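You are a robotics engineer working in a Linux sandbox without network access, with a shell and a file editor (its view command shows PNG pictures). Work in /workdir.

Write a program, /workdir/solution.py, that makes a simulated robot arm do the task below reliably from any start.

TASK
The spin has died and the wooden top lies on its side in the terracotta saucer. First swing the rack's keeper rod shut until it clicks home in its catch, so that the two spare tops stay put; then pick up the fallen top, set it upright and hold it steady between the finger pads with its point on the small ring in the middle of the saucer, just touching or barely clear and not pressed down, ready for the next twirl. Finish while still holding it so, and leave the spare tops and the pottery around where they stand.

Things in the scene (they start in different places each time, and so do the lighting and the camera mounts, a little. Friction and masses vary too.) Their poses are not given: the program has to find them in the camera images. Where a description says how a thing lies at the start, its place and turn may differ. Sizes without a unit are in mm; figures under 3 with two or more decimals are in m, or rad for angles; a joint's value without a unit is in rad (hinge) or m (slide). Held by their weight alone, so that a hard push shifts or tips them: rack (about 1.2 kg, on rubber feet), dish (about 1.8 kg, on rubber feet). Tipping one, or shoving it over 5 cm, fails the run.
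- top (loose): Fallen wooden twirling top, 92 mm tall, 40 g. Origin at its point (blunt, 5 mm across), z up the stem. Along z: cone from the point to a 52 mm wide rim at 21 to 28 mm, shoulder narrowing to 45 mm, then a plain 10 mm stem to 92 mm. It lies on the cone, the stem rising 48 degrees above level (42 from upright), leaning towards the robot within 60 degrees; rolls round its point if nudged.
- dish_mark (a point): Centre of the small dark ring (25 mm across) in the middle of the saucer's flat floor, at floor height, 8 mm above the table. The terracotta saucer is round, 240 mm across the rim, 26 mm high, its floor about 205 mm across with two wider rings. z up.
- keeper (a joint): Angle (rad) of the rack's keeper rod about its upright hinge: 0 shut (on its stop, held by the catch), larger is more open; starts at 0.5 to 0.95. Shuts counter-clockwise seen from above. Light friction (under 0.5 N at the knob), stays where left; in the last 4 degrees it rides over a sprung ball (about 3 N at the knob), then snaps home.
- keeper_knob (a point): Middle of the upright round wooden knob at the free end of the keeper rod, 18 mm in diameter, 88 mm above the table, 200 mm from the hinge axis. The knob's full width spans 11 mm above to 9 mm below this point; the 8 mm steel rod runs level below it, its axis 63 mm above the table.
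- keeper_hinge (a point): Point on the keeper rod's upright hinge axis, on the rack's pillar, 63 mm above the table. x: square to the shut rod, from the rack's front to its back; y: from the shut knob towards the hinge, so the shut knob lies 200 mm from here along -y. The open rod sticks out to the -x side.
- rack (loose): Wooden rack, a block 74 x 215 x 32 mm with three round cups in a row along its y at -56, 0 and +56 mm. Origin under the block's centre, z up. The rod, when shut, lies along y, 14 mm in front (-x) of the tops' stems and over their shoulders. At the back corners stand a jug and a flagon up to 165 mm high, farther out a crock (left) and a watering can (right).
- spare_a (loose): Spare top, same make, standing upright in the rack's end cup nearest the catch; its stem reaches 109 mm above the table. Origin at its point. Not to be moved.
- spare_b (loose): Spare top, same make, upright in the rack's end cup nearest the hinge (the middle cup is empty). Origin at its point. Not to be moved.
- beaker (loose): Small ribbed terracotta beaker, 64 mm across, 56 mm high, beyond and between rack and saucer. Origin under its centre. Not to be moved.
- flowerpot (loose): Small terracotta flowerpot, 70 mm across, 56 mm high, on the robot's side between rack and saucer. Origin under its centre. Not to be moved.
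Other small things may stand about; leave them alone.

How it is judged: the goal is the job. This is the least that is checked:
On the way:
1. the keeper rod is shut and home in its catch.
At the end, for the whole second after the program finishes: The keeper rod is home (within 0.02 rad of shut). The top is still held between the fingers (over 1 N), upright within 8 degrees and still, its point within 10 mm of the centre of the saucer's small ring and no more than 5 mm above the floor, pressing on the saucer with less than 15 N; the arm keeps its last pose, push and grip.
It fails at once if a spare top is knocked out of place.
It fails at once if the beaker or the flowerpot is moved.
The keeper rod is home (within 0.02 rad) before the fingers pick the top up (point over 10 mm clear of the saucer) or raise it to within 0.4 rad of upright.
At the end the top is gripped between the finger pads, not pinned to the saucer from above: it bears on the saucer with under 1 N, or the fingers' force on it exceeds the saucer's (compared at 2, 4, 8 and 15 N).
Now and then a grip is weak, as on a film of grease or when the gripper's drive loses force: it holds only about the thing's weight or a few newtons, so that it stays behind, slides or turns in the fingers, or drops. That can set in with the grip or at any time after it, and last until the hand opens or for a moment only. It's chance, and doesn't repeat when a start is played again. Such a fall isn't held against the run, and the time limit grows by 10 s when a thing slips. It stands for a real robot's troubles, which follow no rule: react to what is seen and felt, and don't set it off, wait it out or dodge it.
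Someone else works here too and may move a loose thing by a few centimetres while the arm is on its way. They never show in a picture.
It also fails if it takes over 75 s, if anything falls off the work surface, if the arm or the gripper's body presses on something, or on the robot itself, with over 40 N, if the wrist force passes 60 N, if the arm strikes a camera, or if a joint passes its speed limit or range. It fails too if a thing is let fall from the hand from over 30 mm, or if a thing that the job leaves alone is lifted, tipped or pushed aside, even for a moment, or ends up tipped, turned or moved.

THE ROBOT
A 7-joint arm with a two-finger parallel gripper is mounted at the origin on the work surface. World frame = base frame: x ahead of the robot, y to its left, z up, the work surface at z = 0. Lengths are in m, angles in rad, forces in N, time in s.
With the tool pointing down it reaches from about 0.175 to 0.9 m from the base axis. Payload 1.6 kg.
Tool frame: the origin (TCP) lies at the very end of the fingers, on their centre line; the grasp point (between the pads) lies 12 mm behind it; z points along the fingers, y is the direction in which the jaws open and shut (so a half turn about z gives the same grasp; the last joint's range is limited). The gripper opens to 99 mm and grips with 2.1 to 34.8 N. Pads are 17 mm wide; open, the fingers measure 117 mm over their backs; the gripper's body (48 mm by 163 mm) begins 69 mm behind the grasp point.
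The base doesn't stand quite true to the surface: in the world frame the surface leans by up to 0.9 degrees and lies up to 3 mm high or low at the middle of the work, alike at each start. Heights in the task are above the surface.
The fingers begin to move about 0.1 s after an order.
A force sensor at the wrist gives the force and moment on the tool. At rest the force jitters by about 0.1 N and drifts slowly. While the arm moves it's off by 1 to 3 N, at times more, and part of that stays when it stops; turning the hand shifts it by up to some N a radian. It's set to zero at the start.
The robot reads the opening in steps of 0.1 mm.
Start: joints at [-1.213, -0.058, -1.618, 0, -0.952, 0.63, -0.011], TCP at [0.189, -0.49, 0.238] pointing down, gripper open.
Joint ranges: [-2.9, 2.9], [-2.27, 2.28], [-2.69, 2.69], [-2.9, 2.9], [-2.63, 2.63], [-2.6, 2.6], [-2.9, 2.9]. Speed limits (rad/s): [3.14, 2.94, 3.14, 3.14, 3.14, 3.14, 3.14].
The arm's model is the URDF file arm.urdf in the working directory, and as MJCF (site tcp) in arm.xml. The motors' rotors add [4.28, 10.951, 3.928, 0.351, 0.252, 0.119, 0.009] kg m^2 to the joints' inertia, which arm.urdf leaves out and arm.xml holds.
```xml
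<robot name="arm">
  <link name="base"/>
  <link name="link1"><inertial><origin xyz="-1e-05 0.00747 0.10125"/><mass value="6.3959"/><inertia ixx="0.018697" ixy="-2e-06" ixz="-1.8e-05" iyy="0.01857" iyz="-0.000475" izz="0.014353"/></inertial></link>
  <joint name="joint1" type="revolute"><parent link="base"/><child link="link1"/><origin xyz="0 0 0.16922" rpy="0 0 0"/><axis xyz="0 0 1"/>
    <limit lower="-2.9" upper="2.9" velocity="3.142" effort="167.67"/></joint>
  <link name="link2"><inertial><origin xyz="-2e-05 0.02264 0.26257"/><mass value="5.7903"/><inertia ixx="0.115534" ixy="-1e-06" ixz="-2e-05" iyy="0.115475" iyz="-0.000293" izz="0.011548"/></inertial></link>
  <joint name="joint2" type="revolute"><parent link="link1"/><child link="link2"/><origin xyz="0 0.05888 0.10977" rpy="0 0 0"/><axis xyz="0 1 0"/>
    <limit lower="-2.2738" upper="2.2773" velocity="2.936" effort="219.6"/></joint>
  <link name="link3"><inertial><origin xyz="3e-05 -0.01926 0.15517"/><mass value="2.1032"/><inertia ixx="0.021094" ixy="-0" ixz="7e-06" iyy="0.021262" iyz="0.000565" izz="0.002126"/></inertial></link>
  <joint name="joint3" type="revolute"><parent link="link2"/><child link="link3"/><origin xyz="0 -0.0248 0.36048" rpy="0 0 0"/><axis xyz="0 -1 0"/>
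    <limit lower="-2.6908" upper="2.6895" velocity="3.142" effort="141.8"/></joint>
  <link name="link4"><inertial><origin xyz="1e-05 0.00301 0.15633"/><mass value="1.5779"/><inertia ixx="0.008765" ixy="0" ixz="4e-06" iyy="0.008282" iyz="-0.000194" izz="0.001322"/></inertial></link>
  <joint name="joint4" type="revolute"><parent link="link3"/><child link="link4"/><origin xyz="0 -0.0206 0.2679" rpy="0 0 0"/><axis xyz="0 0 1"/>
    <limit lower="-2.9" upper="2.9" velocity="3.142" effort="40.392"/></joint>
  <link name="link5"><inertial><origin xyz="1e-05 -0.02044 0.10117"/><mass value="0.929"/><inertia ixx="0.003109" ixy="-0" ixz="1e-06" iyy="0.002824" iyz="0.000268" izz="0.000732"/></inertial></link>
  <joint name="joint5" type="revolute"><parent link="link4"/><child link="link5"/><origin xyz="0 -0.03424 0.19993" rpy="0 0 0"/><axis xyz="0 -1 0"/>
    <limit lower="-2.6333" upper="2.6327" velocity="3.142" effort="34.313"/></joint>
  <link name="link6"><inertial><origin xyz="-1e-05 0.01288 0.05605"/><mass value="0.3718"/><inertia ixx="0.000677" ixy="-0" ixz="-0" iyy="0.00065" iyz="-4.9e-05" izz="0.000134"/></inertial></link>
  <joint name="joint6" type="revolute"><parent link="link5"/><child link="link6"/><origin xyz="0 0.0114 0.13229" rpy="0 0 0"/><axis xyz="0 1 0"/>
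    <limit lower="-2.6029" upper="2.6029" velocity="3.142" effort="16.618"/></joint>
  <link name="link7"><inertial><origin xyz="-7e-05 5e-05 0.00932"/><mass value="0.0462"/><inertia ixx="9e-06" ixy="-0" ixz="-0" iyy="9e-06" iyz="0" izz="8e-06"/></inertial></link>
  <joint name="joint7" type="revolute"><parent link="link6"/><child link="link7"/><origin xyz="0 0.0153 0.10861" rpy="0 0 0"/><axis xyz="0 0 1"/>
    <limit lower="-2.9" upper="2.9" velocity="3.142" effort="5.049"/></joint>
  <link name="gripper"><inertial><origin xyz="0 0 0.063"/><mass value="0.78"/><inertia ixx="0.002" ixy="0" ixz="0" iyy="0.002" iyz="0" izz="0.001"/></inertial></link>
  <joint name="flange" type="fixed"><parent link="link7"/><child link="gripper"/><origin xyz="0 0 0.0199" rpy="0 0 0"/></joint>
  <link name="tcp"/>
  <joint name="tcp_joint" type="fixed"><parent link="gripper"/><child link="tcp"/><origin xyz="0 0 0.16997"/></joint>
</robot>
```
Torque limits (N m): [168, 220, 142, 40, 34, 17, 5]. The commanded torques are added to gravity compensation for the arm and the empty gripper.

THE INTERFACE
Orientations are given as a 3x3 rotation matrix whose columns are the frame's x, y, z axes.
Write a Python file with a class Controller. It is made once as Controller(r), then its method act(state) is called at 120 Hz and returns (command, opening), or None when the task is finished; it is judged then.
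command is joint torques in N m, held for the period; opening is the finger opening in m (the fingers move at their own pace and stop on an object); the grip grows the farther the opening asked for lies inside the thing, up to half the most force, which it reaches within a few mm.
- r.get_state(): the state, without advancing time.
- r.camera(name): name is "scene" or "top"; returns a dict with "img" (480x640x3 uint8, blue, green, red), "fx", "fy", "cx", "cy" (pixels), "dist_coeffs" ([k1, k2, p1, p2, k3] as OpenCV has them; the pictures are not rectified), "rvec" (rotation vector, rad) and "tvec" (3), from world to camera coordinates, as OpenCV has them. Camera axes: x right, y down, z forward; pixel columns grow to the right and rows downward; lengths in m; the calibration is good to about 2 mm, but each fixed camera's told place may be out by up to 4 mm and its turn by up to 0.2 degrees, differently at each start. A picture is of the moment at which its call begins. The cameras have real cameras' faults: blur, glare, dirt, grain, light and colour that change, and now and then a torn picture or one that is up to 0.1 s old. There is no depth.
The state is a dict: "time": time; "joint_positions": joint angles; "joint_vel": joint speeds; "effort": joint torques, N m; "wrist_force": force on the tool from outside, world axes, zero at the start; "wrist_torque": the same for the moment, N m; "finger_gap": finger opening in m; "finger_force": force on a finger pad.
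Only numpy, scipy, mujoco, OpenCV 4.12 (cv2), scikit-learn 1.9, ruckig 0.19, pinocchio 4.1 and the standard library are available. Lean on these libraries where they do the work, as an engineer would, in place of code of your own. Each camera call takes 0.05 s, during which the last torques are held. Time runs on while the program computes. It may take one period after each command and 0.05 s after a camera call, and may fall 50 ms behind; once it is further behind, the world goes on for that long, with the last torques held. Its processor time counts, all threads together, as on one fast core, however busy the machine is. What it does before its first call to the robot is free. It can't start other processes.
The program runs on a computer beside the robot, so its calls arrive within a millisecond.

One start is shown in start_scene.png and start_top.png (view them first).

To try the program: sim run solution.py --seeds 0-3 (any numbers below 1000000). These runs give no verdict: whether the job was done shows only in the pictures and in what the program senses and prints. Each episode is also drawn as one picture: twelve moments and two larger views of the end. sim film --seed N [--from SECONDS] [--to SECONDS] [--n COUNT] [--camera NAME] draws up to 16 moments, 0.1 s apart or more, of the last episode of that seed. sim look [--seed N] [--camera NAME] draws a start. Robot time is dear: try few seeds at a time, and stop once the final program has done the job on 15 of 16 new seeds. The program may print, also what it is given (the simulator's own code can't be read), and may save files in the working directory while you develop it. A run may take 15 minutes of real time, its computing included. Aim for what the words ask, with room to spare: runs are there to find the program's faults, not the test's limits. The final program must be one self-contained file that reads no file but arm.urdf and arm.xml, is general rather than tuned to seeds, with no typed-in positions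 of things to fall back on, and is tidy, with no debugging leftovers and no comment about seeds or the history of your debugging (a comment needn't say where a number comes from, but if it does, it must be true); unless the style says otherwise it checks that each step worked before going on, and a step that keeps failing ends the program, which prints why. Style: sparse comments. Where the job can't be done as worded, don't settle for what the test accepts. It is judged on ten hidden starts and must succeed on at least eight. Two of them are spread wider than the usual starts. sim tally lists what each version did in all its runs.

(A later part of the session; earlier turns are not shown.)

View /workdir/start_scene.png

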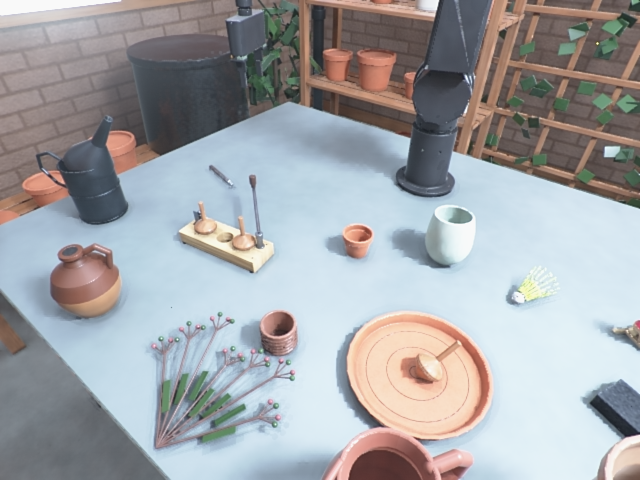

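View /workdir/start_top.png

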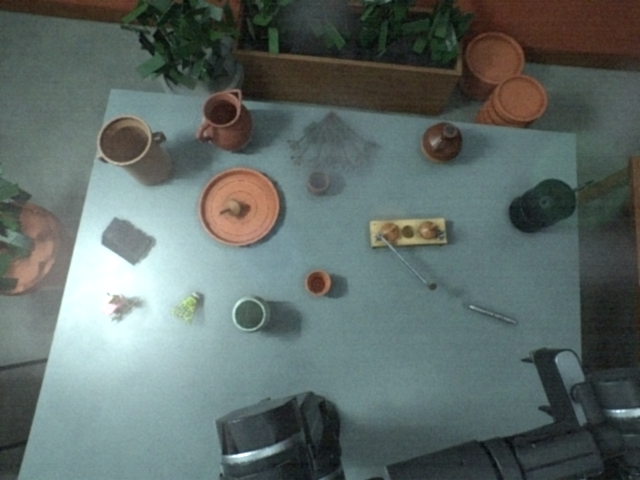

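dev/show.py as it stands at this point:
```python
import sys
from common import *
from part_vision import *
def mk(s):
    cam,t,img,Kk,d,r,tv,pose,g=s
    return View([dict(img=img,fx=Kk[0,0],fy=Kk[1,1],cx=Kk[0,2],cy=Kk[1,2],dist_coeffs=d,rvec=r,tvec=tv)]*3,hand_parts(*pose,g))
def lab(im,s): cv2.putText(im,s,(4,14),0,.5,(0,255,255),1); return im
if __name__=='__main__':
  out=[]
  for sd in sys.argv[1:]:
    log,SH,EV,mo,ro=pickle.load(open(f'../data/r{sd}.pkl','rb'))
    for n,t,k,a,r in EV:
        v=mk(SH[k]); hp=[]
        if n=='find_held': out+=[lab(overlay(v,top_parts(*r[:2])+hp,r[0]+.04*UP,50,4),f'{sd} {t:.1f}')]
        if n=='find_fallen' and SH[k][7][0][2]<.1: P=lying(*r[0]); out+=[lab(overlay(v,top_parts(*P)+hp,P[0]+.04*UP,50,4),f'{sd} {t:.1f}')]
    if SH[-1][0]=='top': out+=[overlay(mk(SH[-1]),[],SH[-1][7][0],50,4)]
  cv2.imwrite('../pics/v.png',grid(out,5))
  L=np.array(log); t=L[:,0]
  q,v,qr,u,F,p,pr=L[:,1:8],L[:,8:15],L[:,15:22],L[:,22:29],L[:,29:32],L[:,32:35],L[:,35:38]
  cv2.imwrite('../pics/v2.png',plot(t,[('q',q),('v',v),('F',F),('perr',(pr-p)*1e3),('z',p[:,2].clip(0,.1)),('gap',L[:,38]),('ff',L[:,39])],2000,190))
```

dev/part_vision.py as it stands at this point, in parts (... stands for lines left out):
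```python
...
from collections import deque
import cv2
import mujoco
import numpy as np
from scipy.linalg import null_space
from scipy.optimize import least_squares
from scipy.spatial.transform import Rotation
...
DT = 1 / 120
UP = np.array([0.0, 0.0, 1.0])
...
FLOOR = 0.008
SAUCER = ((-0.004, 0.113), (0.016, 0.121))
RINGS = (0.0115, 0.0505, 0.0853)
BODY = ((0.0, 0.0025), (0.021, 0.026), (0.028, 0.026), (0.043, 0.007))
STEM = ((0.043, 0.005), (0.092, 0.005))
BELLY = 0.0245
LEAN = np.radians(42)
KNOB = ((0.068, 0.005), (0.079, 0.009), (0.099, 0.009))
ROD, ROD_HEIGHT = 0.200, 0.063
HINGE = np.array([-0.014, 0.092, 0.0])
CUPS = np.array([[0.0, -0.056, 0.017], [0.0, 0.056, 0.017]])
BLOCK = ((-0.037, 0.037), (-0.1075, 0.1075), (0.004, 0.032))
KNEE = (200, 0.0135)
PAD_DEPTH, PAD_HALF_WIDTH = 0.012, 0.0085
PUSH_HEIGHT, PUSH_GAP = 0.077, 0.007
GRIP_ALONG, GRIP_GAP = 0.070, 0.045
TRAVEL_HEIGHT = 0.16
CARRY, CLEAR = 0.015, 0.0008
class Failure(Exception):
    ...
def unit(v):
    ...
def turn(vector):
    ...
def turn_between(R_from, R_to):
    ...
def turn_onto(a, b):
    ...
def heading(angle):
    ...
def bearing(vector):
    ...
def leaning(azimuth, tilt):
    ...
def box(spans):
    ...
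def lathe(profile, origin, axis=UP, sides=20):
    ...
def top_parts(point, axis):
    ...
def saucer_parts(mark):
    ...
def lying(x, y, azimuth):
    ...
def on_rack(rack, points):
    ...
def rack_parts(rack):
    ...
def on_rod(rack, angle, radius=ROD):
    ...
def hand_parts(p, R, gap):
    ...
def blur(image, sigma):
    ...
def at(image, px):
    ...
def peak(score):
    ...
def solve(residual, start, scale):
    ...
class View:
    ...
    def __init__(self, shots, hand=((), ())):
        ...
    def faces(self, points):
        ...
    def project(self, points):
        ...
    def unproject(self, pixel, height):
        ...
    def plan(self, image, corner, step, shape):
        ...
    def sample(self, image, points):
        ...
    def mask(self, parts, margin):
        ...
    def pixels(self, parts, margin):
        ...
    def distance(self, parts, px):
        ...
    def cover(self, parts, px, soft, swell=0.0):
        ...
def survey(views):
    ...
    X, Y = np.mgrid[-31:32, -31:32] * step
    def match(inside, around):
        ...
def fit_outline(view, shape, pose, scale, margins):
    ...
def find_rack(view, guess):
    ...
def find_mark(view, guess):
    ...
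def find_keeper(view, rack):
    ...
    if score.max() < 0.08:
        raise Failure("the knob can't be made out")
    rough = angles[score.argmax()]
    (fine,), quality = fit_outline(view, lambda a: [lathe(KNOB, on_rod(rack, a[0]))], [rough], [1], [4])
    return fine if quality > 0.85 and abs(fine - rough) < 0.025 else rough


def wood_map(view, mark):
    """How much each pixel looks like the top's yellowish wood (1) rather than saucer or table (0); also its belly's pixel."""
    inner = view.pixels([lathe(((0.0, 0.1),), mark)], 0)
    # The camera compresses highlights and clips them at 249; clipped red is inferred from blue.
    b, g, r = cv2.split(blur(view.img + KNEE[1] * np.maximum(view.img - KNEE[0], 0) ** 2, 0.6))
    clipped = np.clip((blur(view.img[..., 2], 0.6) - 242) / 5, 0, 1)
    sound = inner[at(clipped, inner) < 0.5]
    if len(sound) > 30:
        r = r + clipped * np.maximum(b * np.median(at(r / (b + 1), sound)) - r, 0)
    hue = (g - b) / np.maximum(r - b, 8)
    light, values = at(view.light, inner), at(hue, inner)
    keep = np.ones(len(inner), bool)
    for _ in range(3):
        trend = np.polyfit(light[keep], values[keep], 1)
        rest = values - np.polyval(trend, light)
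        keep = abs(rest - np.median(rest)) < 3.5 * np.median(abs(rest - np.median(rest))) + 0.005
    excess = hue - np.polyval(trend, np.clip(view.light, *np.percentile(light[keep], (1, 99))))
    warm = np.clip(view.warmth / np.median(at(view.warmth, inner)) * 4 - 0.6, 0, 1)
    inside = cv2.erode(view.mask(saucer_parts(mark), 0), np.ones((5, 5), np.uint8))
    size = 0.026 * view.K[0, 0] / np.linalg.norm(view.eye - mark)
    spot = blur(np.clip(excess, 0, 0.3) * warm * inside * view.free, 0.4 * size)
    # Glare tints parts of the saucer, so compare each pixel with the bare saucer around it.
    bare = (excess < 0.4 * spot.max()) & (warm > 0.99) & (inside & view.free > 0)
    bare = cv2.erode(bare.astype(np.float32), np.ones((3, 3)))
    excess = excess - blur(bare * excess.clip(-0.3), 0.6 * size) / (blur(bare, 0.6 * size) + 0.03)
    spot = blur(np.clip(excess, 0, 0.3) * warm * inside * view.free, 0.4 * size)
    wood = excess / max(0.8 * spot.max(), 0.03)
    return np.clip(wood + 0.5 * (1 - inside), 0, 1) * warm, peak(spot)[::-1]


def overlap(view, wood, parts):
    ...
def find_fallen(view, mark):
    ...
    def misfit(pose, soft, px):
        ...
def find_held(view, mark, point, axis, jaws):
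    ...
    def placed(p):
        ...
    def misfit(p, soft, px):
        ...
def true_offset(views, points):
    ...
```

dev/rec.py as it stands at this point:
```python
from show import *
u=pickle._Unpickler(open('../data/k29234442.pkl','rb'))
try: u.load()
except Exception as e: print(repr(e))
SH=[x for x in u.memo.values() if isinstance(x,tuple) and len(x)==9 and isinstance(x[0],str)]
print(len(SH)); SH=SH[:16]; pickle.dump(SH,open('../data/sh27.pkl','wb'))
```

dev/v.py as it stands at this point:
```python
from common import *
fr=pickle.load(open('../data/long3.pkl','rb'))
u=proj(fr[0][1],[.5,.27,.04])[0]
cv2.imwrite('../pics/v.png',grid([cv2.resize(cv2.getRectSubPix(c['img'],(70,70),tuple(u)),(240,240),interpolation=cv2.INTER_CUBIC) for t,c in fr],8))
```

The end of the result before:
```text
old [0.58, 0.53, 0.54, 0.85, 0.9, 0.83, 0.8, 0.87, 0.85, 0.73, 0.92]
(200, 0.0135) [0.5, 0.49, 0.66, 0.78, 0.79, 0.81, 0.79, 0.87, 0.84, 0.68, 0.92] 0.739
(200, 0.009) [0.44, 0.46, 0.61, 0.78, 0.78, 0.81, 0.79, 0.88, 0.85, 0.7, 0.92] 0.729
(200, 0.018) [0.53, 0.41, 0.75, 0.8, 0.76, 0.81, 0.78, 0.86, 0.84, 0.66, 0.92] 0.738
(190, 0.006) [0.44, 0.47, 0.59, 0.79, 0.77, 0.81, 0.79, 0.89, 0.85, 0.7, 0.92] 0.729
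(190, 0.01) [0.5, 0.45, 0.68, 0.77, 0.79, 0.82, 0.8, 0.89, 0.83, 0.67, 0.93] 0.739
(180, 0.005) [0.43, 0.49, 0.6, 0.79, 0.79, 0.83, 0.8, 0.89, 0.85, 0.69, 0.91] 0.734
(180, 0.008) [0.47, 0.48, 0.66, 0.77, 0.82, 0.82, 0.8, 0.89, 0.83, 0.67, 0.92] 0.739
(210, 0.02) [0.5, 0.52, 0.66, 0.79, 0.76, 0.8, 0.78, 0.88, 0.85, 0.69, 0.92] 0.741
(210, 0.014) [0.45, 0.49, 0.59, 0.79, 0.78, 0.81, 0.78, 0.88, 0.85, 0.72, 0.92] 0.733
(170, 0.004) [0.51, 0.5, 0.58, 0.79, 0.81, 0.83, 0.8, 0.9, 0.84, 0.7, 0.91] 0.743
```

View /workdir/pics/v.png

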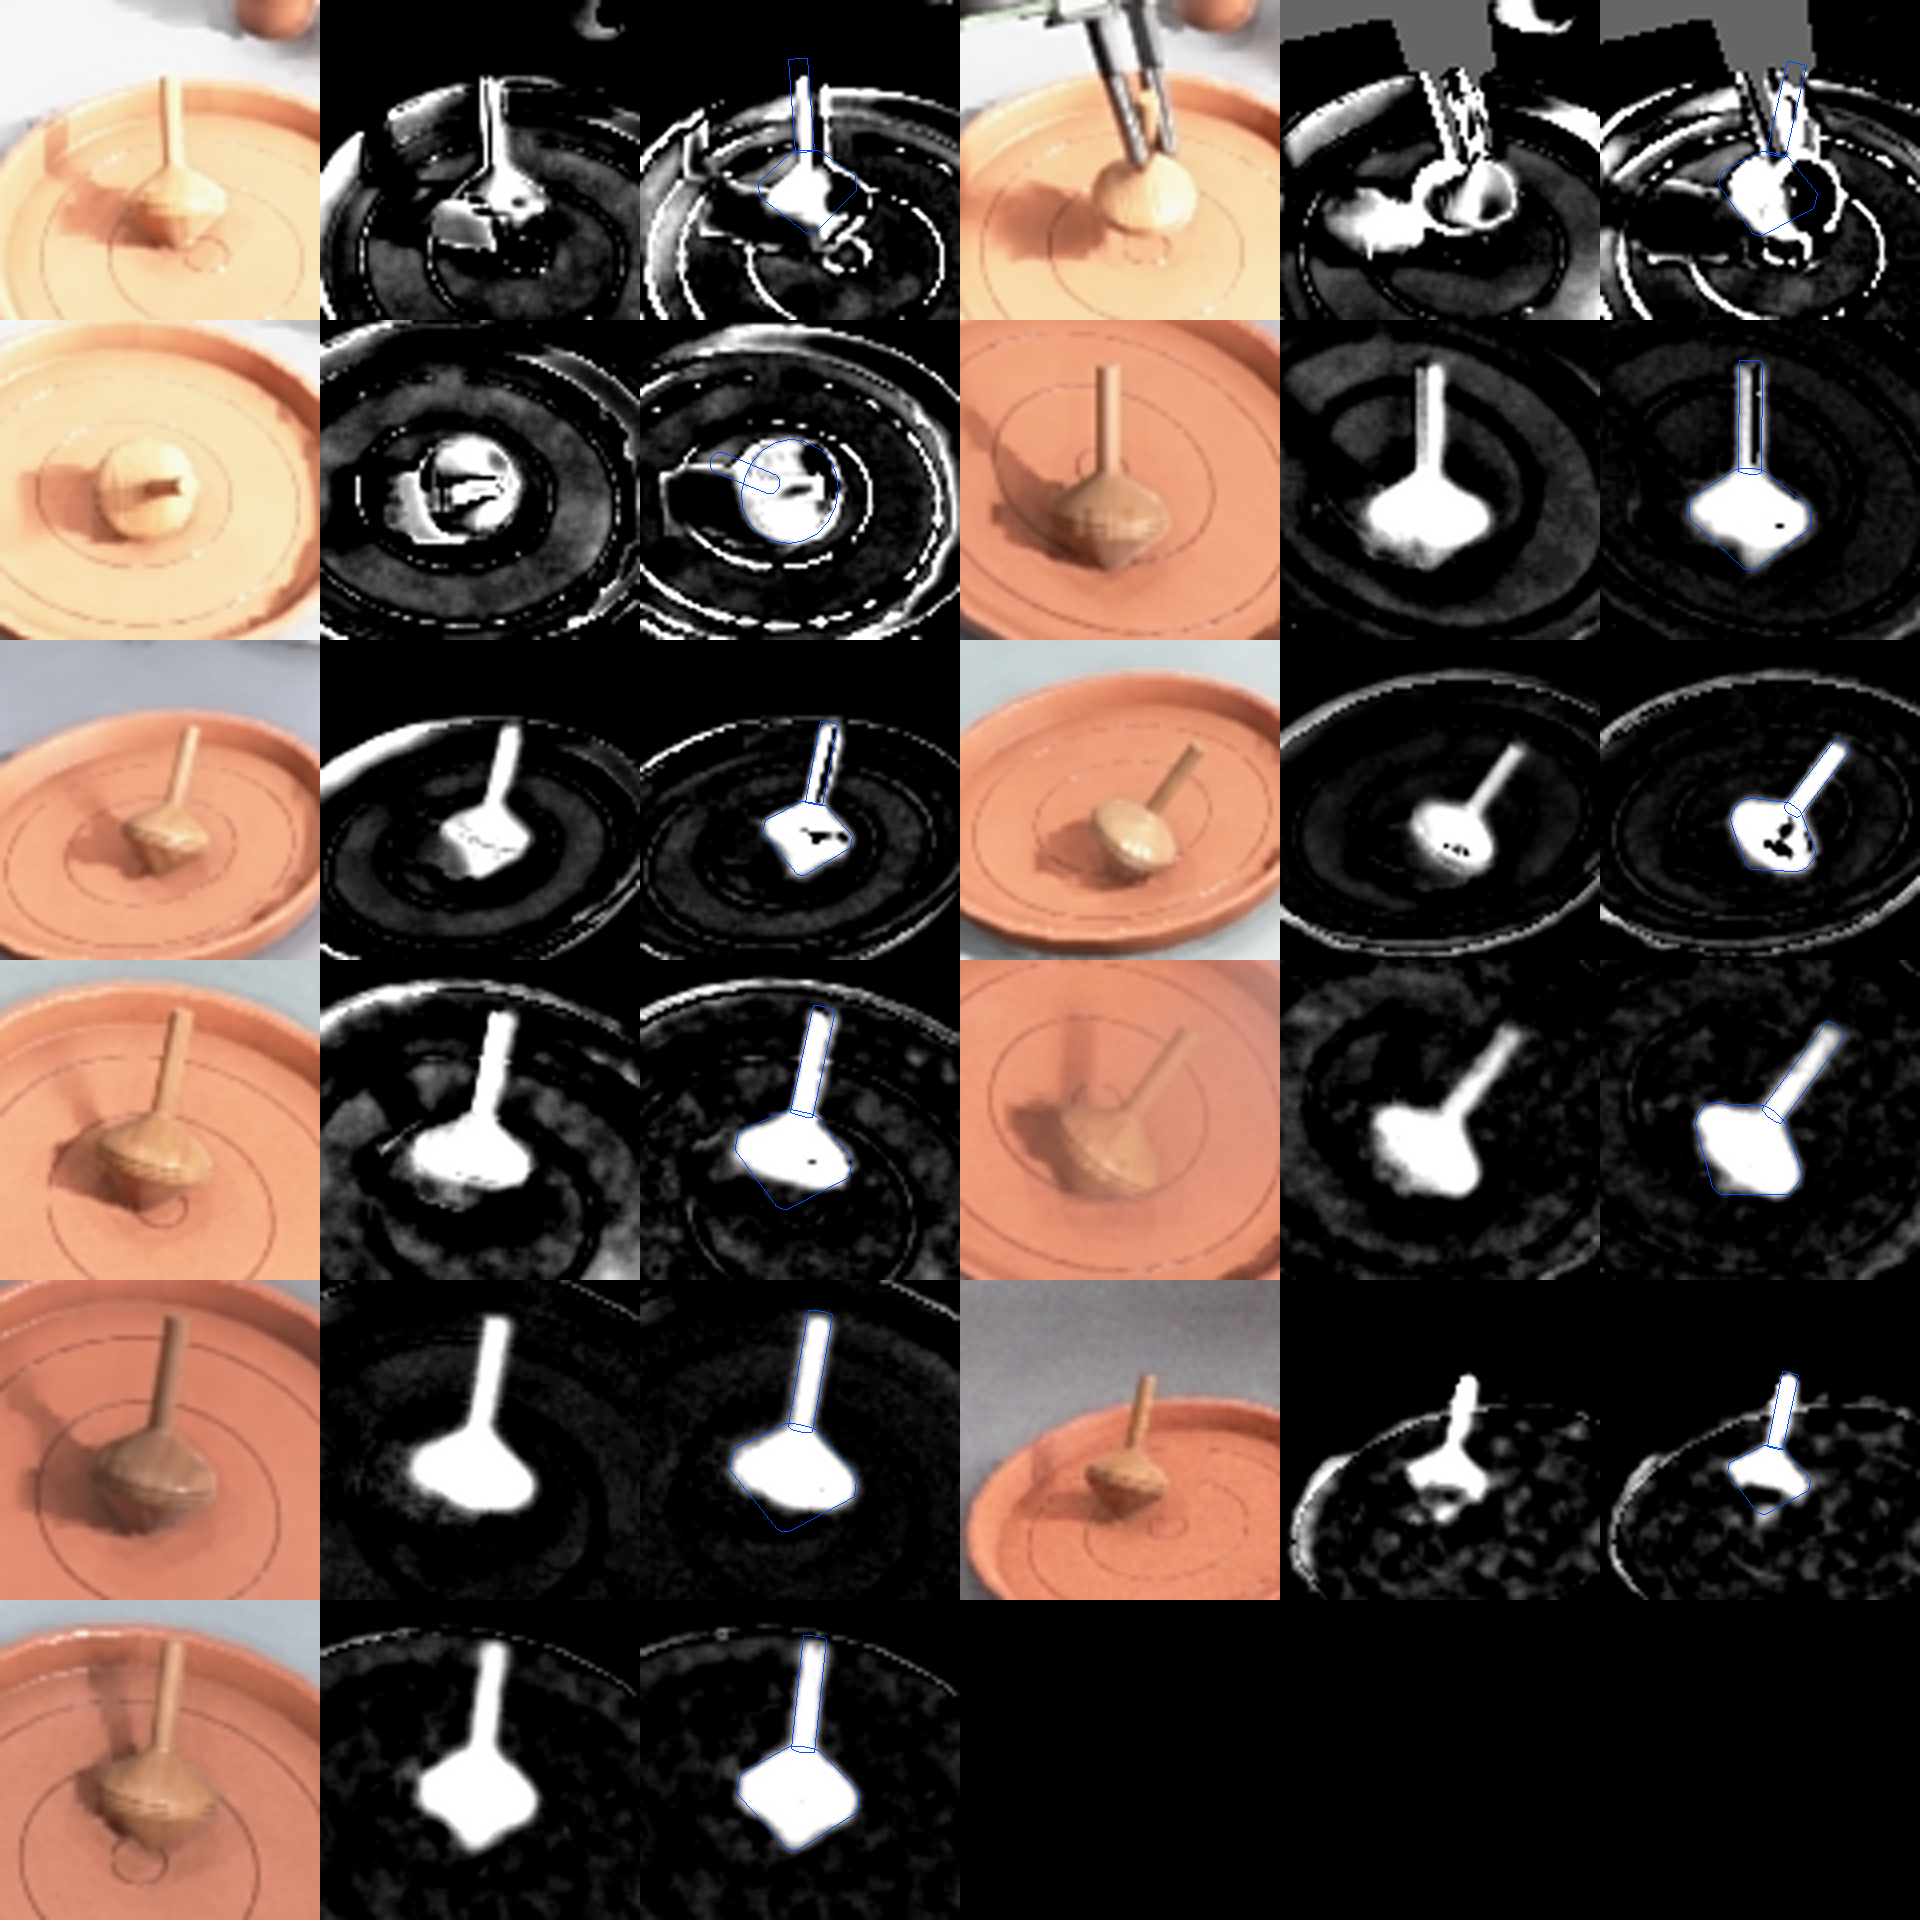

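```bash
cd /workdir; python3 - <<'E'
v=open('dev/part_vision.py').read()
a=v.index('def wood_map'); b=v.index('    warm = np.clip(view.warmth / np.median')
v=v[:a]+'''MODE=0
def wood_map(view, mark):
    """How much each pixel looks like the top's yellowish wood (1) rather than saucer or table (0); also its belly's pixel."""
    inner = view.pixels([lathe(((0.0, 0.1),), mark)], 0)
    b, g, r = cv2.split(blur(view.img + KNEE[1] * np.maximum(view.img - KNEE[0], 0) ** 2, 0.6))
    colour = np.maximum(r - b, 8)
    clipped = np.clip((blur(view.img[..., 2], 0.6) - 240) / 6, 0, 1)
    if MODE & 1:
        sound = (1 - clipped) * view.mask([lathe(((0.0, 0.1),), mark)], 0) * view.free + 1e-6
        colour = colour + clipped * np.maximum(blur(colour * sound, 6) / blur(sound, 6) - colour, 0)
    hue = (g - b) / colour
    level = np.log(b + g + 10)
    light, values = at(level, inner), at(hue, inner)
    keep = np.ones(len(inner), bool)
    for _ in range(3):
        trend = np.polyfit(light[keep], values[keep], 2 if MODE & 2 else 1)
        rest = values - np.polyval(trend, light)
        keep = abs(rest - np.median(rest)) < 3.5 * np.median(abs(rest - np.median(rest))) + 0.005
    excess = hue - np.polyval(trend, np.clip(level, *np.percentile(light[keep], (1, 99))))
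    if MODE & 4:
        sound = at(clipped, inner) < 0.5
        ref = np.median(values[sound]) if sound.sum() > 50 else np.median(values)
        excess = np.minimum(excess, hue - ref + 0.01)
'''+v[b:]
open('dev/part_vision.py','w').write(v)
E
cd dev; cat > t13.py <<'E'
from show import *
import part_vision as N, old_vision as O
SH=pickle.load(open('../data/sh27.pkl','rb'))
C=[mk(SH[k]) for k in (6,10,11)]+[View([load(i)['scene'][-1]]*3) for i in (3,8,17,19,9,7,6,16)]
M=[find_mark(v,survey([v])[0]) for v in C]
print('old',[round(float(O.find_fallen(v,m)[1]),2) for v,m in zip(C,M)])
modes=(0,1,2,3,4,5)
for k in modes:
    N.MODE=k; q=[round(float(find_fallen(v,m)[1]),2) for v,m in zip(C,M)]; print(k,q,round(np.mean(q),3))
out=[]
for v,m in list(zip(C,M))[:7]:
    c=v.unproject(O.wood_map(v,m)[1],.03)+.02*UP; out+=[overlay(v,[],c,40,3)]
    for k in modes: N.MODE=k; out+=[overlay(v,[],c,40,3,np.where(v.free,wood_map(v,m)[0],.4))]
cv2.imwrite('../pics/v.png',grid(out,7))
E
python3 t13.py
```

View /workdir/pics/v.png

```text
old [0.58, 0.53, 0.54, 0.85, 0.9, 0.83, 0.8, 0.87, 0.85, 0.73, 0.85]
0 [0.57, 0.51, 0.52, 0.85, 0.9, 0.87, 0.8, 0.87, 0.85, 0.68, 0.86] 0.753
1 [0.6, 0.55, 0.51, 0.8, 0.9, 0.89, 0.8, 0.87, 0.85, 0.68, 0.86] 0.755
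2 [0.6, 0.53, 0.52, 0.85, 0.9, 0.87, 0.8, 0.87, 0.85, 0.68, 0.86] 0.757
3 [0.6, 0.56, 0.51, 0.8, 0.89, 0.89, 0.8, 0.87, 0.85, 0.68, 0.86] 0.755
4 [0.58, 0.53, 0.49, 0.85, 0.9, 0.87, 0.8, 0.87, 0.85, 0.68, 0.86] 0.753
5 [0.56, 0.59, 0.49, 0.8, 0.9, 0.89, 0.8, 0.87, 0.85, 0.68, 0.86] 0.754
/workdir/dev/part_vision.py:313: RankWarning: Polyfit may be poorly conditioned
  trend = np.polyfit(light[keep], values[keep], 2 if MODE & 2 else 1)
/workdir/dev/part_vision.py:313: RankWarning: Polyfit may be poorly conditioned
  trend = np.polyfit(light[keep], values[keep], 2 if MODE & 2 else 1)
/workdir/dev/part_vision.py:313: RankWarning: Polyfit may be poorly conditioned
  trend = np.polyfit(light[keep], values[keep], 2 if MODE & 2 else 1)
/workdir/dev/part_vision.py:313: RankWarning: Polyfit may be poorly conditioned
  trend = np.polyfit(light[keep], values[keep], 2 if MODE & 2 else 1)
/workdir/dev/part_vision.py:313: RankWarning: Polyfit may be poorly conditioned
  trend = np.polyfit(light[keep], values[keep], 2 if MODE & 2 else 1)
/workdir/dev/part_vision.py:313: RankWarning: Polyfit may be poorly conditioned
  trend = np.polyfit(light[keep], values[keep], 2 if MODE & 2 else 1)
/workdir/dev/part_vision.py:313: RankWarning: Polyfit may be poorly conditioned
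  trend = np.polyfit(light[keep], values[keep], 2 if MODE & 2 else 1)
/workdir/dev/part_vision.py:313: RankWarning: Polyfit may be poorly conditioned
  trend = np.polyfit(light[keep], values[keep], 2 if MODE & 2 else 1)
/workdir/dev/part_vision.py:313: RankWarning: Polyfit may be poorly conditioned
  trend = np.polyfit(light[keep], values[keep], 2 if MODE & 2 else 1)
/workdir/dev/part_vision.py:313: RankWarning: Polyfit may be poorly conditioned
  trend = np.polyfit(light[keep], values[keep], 2 if MODE & 2 else 1)
/workdir/dev/part_vision.py:313: RankWarning: Polyfit may be poorly conditioned
  trend = np.polyfit(light[keep], values[keep], 2 if MODE & 2 else 1)
/workdir/dev/part_vision.py:313: RankWarning: Polyfit may be poorly conditioned
  trend = np.polyfit(light[keep], values[keep], 2 if MODE & 2 else 1)
/workdir/dev/part_vision.py:313: RankWarning: Polyfit may be poorly conditioned
  trend = np.polyfit(light[keep], values[keep], 2 if MODE & 2 else 1)
/workdir/dev/part_vision.py:313: RankWarning: Polyfit may be poorly conditioned
  trend = np.polyfit(light[keep], values[keep], 2 if MODE & 2 else 1)
/workdir/dev/part_vision.py:313: RankWarning: Polyfit may be poorly conditioned
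  trend = np.polyfit(light[keep], values[keep], 2 if MODE & 2 else 1)
/workdir/dev/part_vision.py:313: RankWarning: Polyfit may be poorly conditioned
  trend = np.polyfit(light[keep], values[keep], 2 if MODE & 2 else 1)
/workdir/dev/part_vision.py:313: RankWarning: Polyfit may be poorly conditioned
  trend = np.polyfit(light[keep], values[keep], 2 if MODE & 2 else 1)
/workdir/dev/part_vision.py:313: RankWarning: Polyfit may be poorly conditioned
  trend = np.polyfit(light[keep], values[keep], 2 if MODE & 2 else 1)
/workdir/dev/part_vision.py:313: RankWarning: Polyfit may be poorly conditioned
  trend = np.polyfit(light[keep], values[keep], 2 if MODE & 2 else 1)
/workdir/dev/part_vision.py:313: RankWarning: Polyfit may be poorly conditioned
  trend = np.polyfit(light[keep], values[keep], 2 if MODE & 2 else 1)
/workdir/dev/part_vision.py:313: RankWarning: Polyfit may be poorly conditioned
  trend = np.polyfit(light[keep], values[keep], 2 if MODE & 2 else 1)
/workdir/dev/part_vision.py:313: RankWarning: Polyfit may be poorly conditioned
  trend = np.polyfit(light[keep], values[keep], 2 if MODE & 2 else 1)
/workdir/dev/part_vision.py:313: RankWarning: Polyfit may be poorly conditioned
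  trend = np.polyfit(light[keep], values[keep], 2 if MODE & 2 else 1)
/workdir/dev/part_vision.py:313: RankWarning: Polyfit may be poorly conditioned
  trend = np.polyfit(light[keep], values[keep], 2 if MODE & 2 else 1)
/workdir/dev/part_vision.py:313: RankWarning: Polyfit may be poorly conditioned
  trend = np.polyfit(light[keep], values[keep], 2 if MODE & 2 else 1)
/workdir/dev/part_vision.py:313: RankWarning: Polyfit may be poorly conditioned
  trend = np.polyfit(light[keep], values[keep], 2 if MODE & 2 else 1)
/workdir/dev/part_vision.py:313: RankWarning: Polyfit may be poorly conditioned
  trend = np.polyfit(light[keep], values[keep], 2 if MODE & 2 else 1)
/workdir/dev/part_vision.py:313: RankWarning: Polyfit may be poorly conditioned
  trend = np.polyfit(light[keep], values[keep], 2 if MODE & 2 else 1)
/workdir/dev/part_vision.py:313: RankWarning: Polyfit may be poorly conditioned
  trend = np.polyfit(light[keep], values[keep], 2 if MODE & 2 else 1)
/workdir/dev/part_vision.py:313: RankWarning: Polyfit may be poorly conditioned
  trend = np.polyfit(light[keep], values[keep], 2 if MODE & 2 else 1)
/workdir/dev/part_vision.py:313: RankWarning: Polyfit may be poorly conditioned
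  trend = np.polyfit(light[keep], values[keep], 2 if MODE & 2 else 1)
/workdir/dev/part_vision.py:313: RankWarning: Polyfit may be poorly conditioned
  trend = np.polyfit(light[keep], values[keep], 2 if MODE & 2 else 1)
/workdir/dev/part_vision.py:313: RankWarning: Polyfit may be poorly conditioned
  trend = np.polyfit(light[keep], values[keep], 2 if MODE & 2 else 1)
/workdir/dev/part_vision.py:313: RankWarning: Polyfit may be poorly conditioned
  trend = np.polyfit(light[keep], values[keep], 2 if MODE & 2 else 1)
/workdir/dev/part_vision.py:313: RankWarning: Polyfit may be poorly conditioned
  trend = np.polyfit(light[keep], values[keep], 2 if MODE & 2 else 1)
/workdir/dev/part_vision.py:313: RankWarning: Polyfit may be poorly conditioned
  trend = np.polyfit(light[keep], values[keep], 2 if MODE & 2 else 1)
/workdir/dev/part_vision.py:313: RankWarning: Polyfit may be poorly conditioned
  trend = np.polyfit(light[keep], values[keep], 2 if MODE & 2 else 1)
/workdir/dev/part_vision.py:313: RankWarning: Polyfit may be poorly conditioned
  trend = np.polyfit(light[keep], values[keep], 2 if MODE & 2 else 1)
/workdir/dev/part_vision.py:313: RankWarning: Polyfit may be poorly conditioned
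  trend = np.polyfit(light[keep], values[keep], 2 if MODE & 2 else 1)
/workdir/dev/part_vision.py:313: RankWarning: Polyfit may be poorly conditioned
  trend = np.polyfit(light[keep], values[keep], 2 if MODE & 2 else 1)
/workdir/dev/part_vision.py:313: RankWarning: Polyfit may be poorly conditioned
  trend = np.polyfit(light[keep], values[keep], 2 if MODE & 2 else 1)
/workdir/dev/part_vision.py:313: RankWarning: Polyfit may be poorly conditioned
  trend = np.polyfit(light[keep], values[keep], 2 if MODE & 2 else 1)
/workdir/dev/part_vision.py:313: RankWarning: Polyfit may be poorly conditioned
  trend = np.polyfit(light[keep], values[keep], 2 if MODE & 2 else 1)
/workdir/dev/part_vision.py:313: RankWarning: Polyfit may be poorly conditioned
  trend = np.polyfit(light[keep], values[keep], 2 if MODE & 2 else 1)
/workdir/dev/part_vision.py:313: RankWarning: Polyfit may be poorly conditioned
  trend = np.polyfit(light[keep], values[keep], 2 if MODE & 2 else 1)
/workdir/dev/part_vision.py:313: RankWarning: Polyfit may be poorly conditioned
  trend = np.polyfit(light[keep], values[keep], 2 if MODE & 2 else 1)
/workdir/dev/part_vision.py:313: RankWarning: Polyfit may be poorly conditioned
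  trend = np.polyfit(light[keep], values[keep], 2 if MODE & 2 else 1)
/workdir/dev/part_vision.py:313: RankWarning: Polyfit may be poorly conditioned
  trend = np.polyfit(light[keep], values[keep], 2 if MODE & 2 else 1)
/workdir/dev/part_vision.py:313: RankWarning: Polyfit may be poorly conditioned
  trend = np.polyfit(light[keep], values[keep], 2 if MODE & 2 else 1)
/workdir/dev/part_vision.py:313: RankWarning: Polyfit may be poorly conditioned
  trend = np.polyfit(light[keep], values[keep], 2 if MODE & 2 else 1)
/workdir/dev/part_vision.py:313: RankWarning: Polyfit may be poorly conditioned
  trend = np.polyfit(light[keep], values[keep], 2 if MODE & 2 else 1)
/workdir/dev/part_vision.py:313: RankWarning: Polyfit may be poorly conditioned
  trend = np.polyfit(light[keep], values[keep], 2 if MODE & 2 else 1)
/workdir/dev/part_vision.py:313: RankWarning: Polyfit may be poorly conditioned
  trend = np.polyfit(light[keep], values[keep], 2 if MODE & 2 else 1)
/workdir/dev/part_vision.py:313: RankWarning: Polyfit may be poorly conditioned
  trend = np.polyfit(light[keep], values[keep], 2 if MODE & 2 else 1)
/workdir/dev/part_vision.py:313: RankWarning: Polyfit may be poorly conditioned
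  trend = np.polyfit(light[keep], values[keep], 2 if MODE & 2 else 1)
/workdir/dev/part_vision.py:313: RankWarning: Polyfit may be poorly conditioned
  trend = np.polyfit(light[keep], values[keep], 2 if MODE & 2 else 1)
/workdir/dev/part_vision.py:313: RankWarning: Polyfit may be poorly conditioned
  trend = np.polyfit(light[keep], values[keep], 2 if MODE & 2 else 1)
/workdir/dev/part_vision.py:313: RankWarning: Polyfit may be poorly conditioned
  trend = np.polyfit(light[keep], values[keep], 2 if MODE & 2 else 1)
/workdir/dev/part_vision.py:313: RankWarning: Polyfit may be poorly conditioned
  trend = np.polyfit(light[keep], values[keep], 2 if MODE & 2 else 1)
/workdir/dev/part_vision.py:313: RankWarning: Polyfit may be poorly conditioned
  trend = np.polyfit(light[keep], values[keep], 2 if MODE & 2 else 1)
/workdir/dev/part_vision.py:313: RankWarning: Polyfit may be poorly conditioned
  trend = np.polyfit(light[keep], values[keep], 2 if MODE & 2 else 1)
/workdir/dev/part_vision.py:313: RankWarning: Polyfit may be poorly conditioned
  trend = np.polyfit(light[keep], values[keep], 2 if MODE & 2 else 1)
/workdir/dev/part_vision.py:313: RankWarning: Polyfit may be poorly conditioned
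  trend = np.polyfit(light[keep], values[keep], 2 if MODE & 2 else 1)
/workdir/dev/part_vision.py:313: RankWarning: Polyfit may be poorly conditioned
  trend = np.polyfit(light[keep], values[keep], 2 if MODE & 2 else 1)
/workdir/dev/part_vision.py:313: RankWarning: Polyfit may be poorly conditioned
  trend = np.polyfit(light[keep], values[keep], 2 if MODE & 2 else 1)
/workdir/dev/part_vision.py:313: RankWarning: Polyfit may be poorly conditioned
  trend = np.polyfit(light[keep], values[keep], 2 if MODE & 2 else 1)
/workdir/dev/part_vision.py:313: RankWarning: Polyfit may be poorly conditioned
  trend = np.polyfit(light[keep], values[keep], 2 if MODE & 2 else 1)
/workdir/dev/part_vision.py:313: RankWarning: Polyfit may be poorly conditioned
  trend = np.polyfit(light[keep], values[keep], 2 if MODE & 2 else 1)
/workdir/dev/part_vision.py:313: RankWarning: Polyfit may be poorly conditioned
  trend = np.polyfit(light[keep], values[keep], 2 if MODE & 2 else 1)
/workdir/dev/part_vision.py:313: RankWarning: Polyfit may be poorly conditioned
  trend = np.polyfit(light[keep], values[keep], 2 if MODE & 2 else 1)
/workdir/dev/part_vision.py:313: RankWarning: Polyfit may be poorly conditioned
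  trend = np.polyfit(light[keep], values[keep], 2 if MODE & 2 else 1)
/workdir/dev/part_vision.py:313: RankWarning: Polyfit may be poorly conditioned
  trend = np.polyfit(light[keep], values[keep], 2 if MODE & 2 else 1)
/workdir/dev/part_vision.py:313: RankWarning: Polyfit may be poorly conditioned
  trend = np.polyfit(light[keep], values[keep], 2 if MODE & 2 else 1)
/workdir/dev/part_vision.py:313: RankWarning: Polyfit may be poorly conditioned
  trend = np.polyfit(light[keep], values[keep], 2 if MODE & 2 else 1)
/workdir/dev/part_vision.py:313: RankWarning: Polyfit may be poorly conditioned
  trend = np.polyfit(light[keep], values[keep], 2 if MODE & 2 else 1)
/workdir/dev/part_vision.py:313: RankWarning: Polyfit may be poorly conditioned
  trend = np.polyfit(light[keep], values[keep], 2 if MODE & 2 else 1)
/workdir/dev/part_vision.py:313: RankWarning: Polyfit may be poorly conditioned
  trend = np.polyfit(light[keep], values[keep], 2 if MODE & 2 else 1)
/workdir/dev/part_vision.py:313: RankWarning: Polyfit may be poorly conditioned
  trend = np.polyfit(light[keep], values[keep], 2 if MODE & 2 else 1)
/workdir/dev/part_vision.py:313: RankWarning: Polyfit may be poorly conditioned
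  trend = np.polyfit(light[keep], values[keep], 2 if MODE & 2 else 1)
/workdir/dev/part_vision.py:313: RankWarning: Polyfit may be poorly conditioned
  trend = np.polyfit(light[keep], values[keep], 2 if MODE & 2 else 1)
/workdir/dev/part_vision.py:313: RankWarning: Polyfit may be poorly conditioned
  trend = np.polyfit(light[keep], values[keep], 2 if MODE & 2 else 1)
/workdir/dev/part_vision.py:313: RankWarning: Polyfit may be poorly conditioned
  trend = np.polyfit(light[keep], values[keep], 2 if MODE & 2 else 1)
/workdir/dev/part_vision.py:313: RankWarning: Polyfit may be poorly conditioned
  trend = np.polyfit(light[keep], values[keep], 2 if MODE & 2 else 1)
/workdir/dev/part_vision.py:313: RankWarning: Polyfit may be poorly conditioned
  trend = np.polyfit(light[keep], values[keep], 2 if MODE & 2 else 1)
/workdir/dev/part_vision.py:313: RankWarning: Polyfit may be poorly conditioned
  trend = np.polyfit(light[keep], values[keep], 2 if MODE & 2 else 1)
/workdir/dev/part_vision.py:313: RankWarning: Polyfit may be poorly conditioned
  trend = np.polyfit(light[keep], values[keep], 2 if MODE & 2 else 1)
/workdir/dev/part_vision.py:313: RankWarning: Polyfit may be poorly conditioned
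  trend = np.polyfit(light[keep], values[keep], 2 if MODE & 2 else 1)
/workdir/dev/part_vision.py:313: RankWarning: Polyfit may be poorly conditioned
  trend = np.polyfit(light[keep], values[keep], 2 if MODE & 2 else 1)
/workdir/dev/part_vision.py:313: RankWarning: Polyfit may be poorly conditioned
  trend = np.polyfit(light[keep], values[keep], 2 if MODE & 2 else 1)
/workdir/dev/part_vision.py:313: RankWarning: Polyfit may be poorly conditioned
  trend = np.polyfit(light[keep], values[keep], 2 if MODE & 2 else 1)
/workdir/dev/part_vision.py:313: RankWarning: Polyfit may be poorly conditioned
  trend = np.polyfit(light[keep], values[keep], 2 if MODE & 2 else 1)
/workdir/dev/part_vision.py:313: RankWarning: Polyfit may be poorly conditioned
  trend = np.polyfit(light[keep], values[keep], 2 if MODE & 2 else 1)
/workdir/dev/part_vision.py:313: RankWarning: Polyfit may be poorly conditioned
  trend = np.polyfit(light[keep], values[keep], 2 if MODE & 2 else 1)
/workdir/dev/part_vision.py:313: RankWarning: Polyfit may be poorly conditioned
  trend = np.polyfit(light[keep], values[keep], 2 if MODE & 2 else 1)
/workdir/dev/part_vision.py:313: RankWarning: Polyfit may be poorly conditioned
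  trend = np.polyfit(light[keep], values[keep], 2 if MODE & 2 else 1)
/workdir/dev/part_vision.py:313: RankWarning: Polyfit may be poorly conditioned
  trend = np.polyfit(light[keep], values[keep], 2 if MODE & 2 else 1)
/workdir/dev/part_vision.py:313: RankWarning: Polyfit may be poorly conditioned
  trend = np.polyfit(light[keep], values[keep], 2 if MODE & 2 else 1)
/workdir/dev/part_vision.py:313: RankWarning: Polyfit may be poorly conditioned
  trend = np.polyfit(light[keep], values[keep], 2 if MODE & 2 else 1)
/workdir/dev/part_vision.py:313: RankWarning: Polyfit may be poorly conditioned
  trend = np.polyfit(light[keep], values[keep], 2 if MODE & 2 else 1)
/workdir/dev/part_vision.py:313: RankWarning: Polyfit may be poorly conditioned
  trend = np.polyfit(light[keep], values[keep], 2 if MODE & 2 else 1)
/workdir/dev/part_vision.py:313: RankWarning: Polyfit may be poorly conditioned
  trend = np.polyfit(light[keep], values[keep], 2 if MODE & 2 else 1)
/workdir/dev/part_vision.py:313: RankWarning: Polyfit may be poorly conditioned
  trend = np.polyfit(light[keep], values[keep], 2 if MODE & 2 else 1)
```

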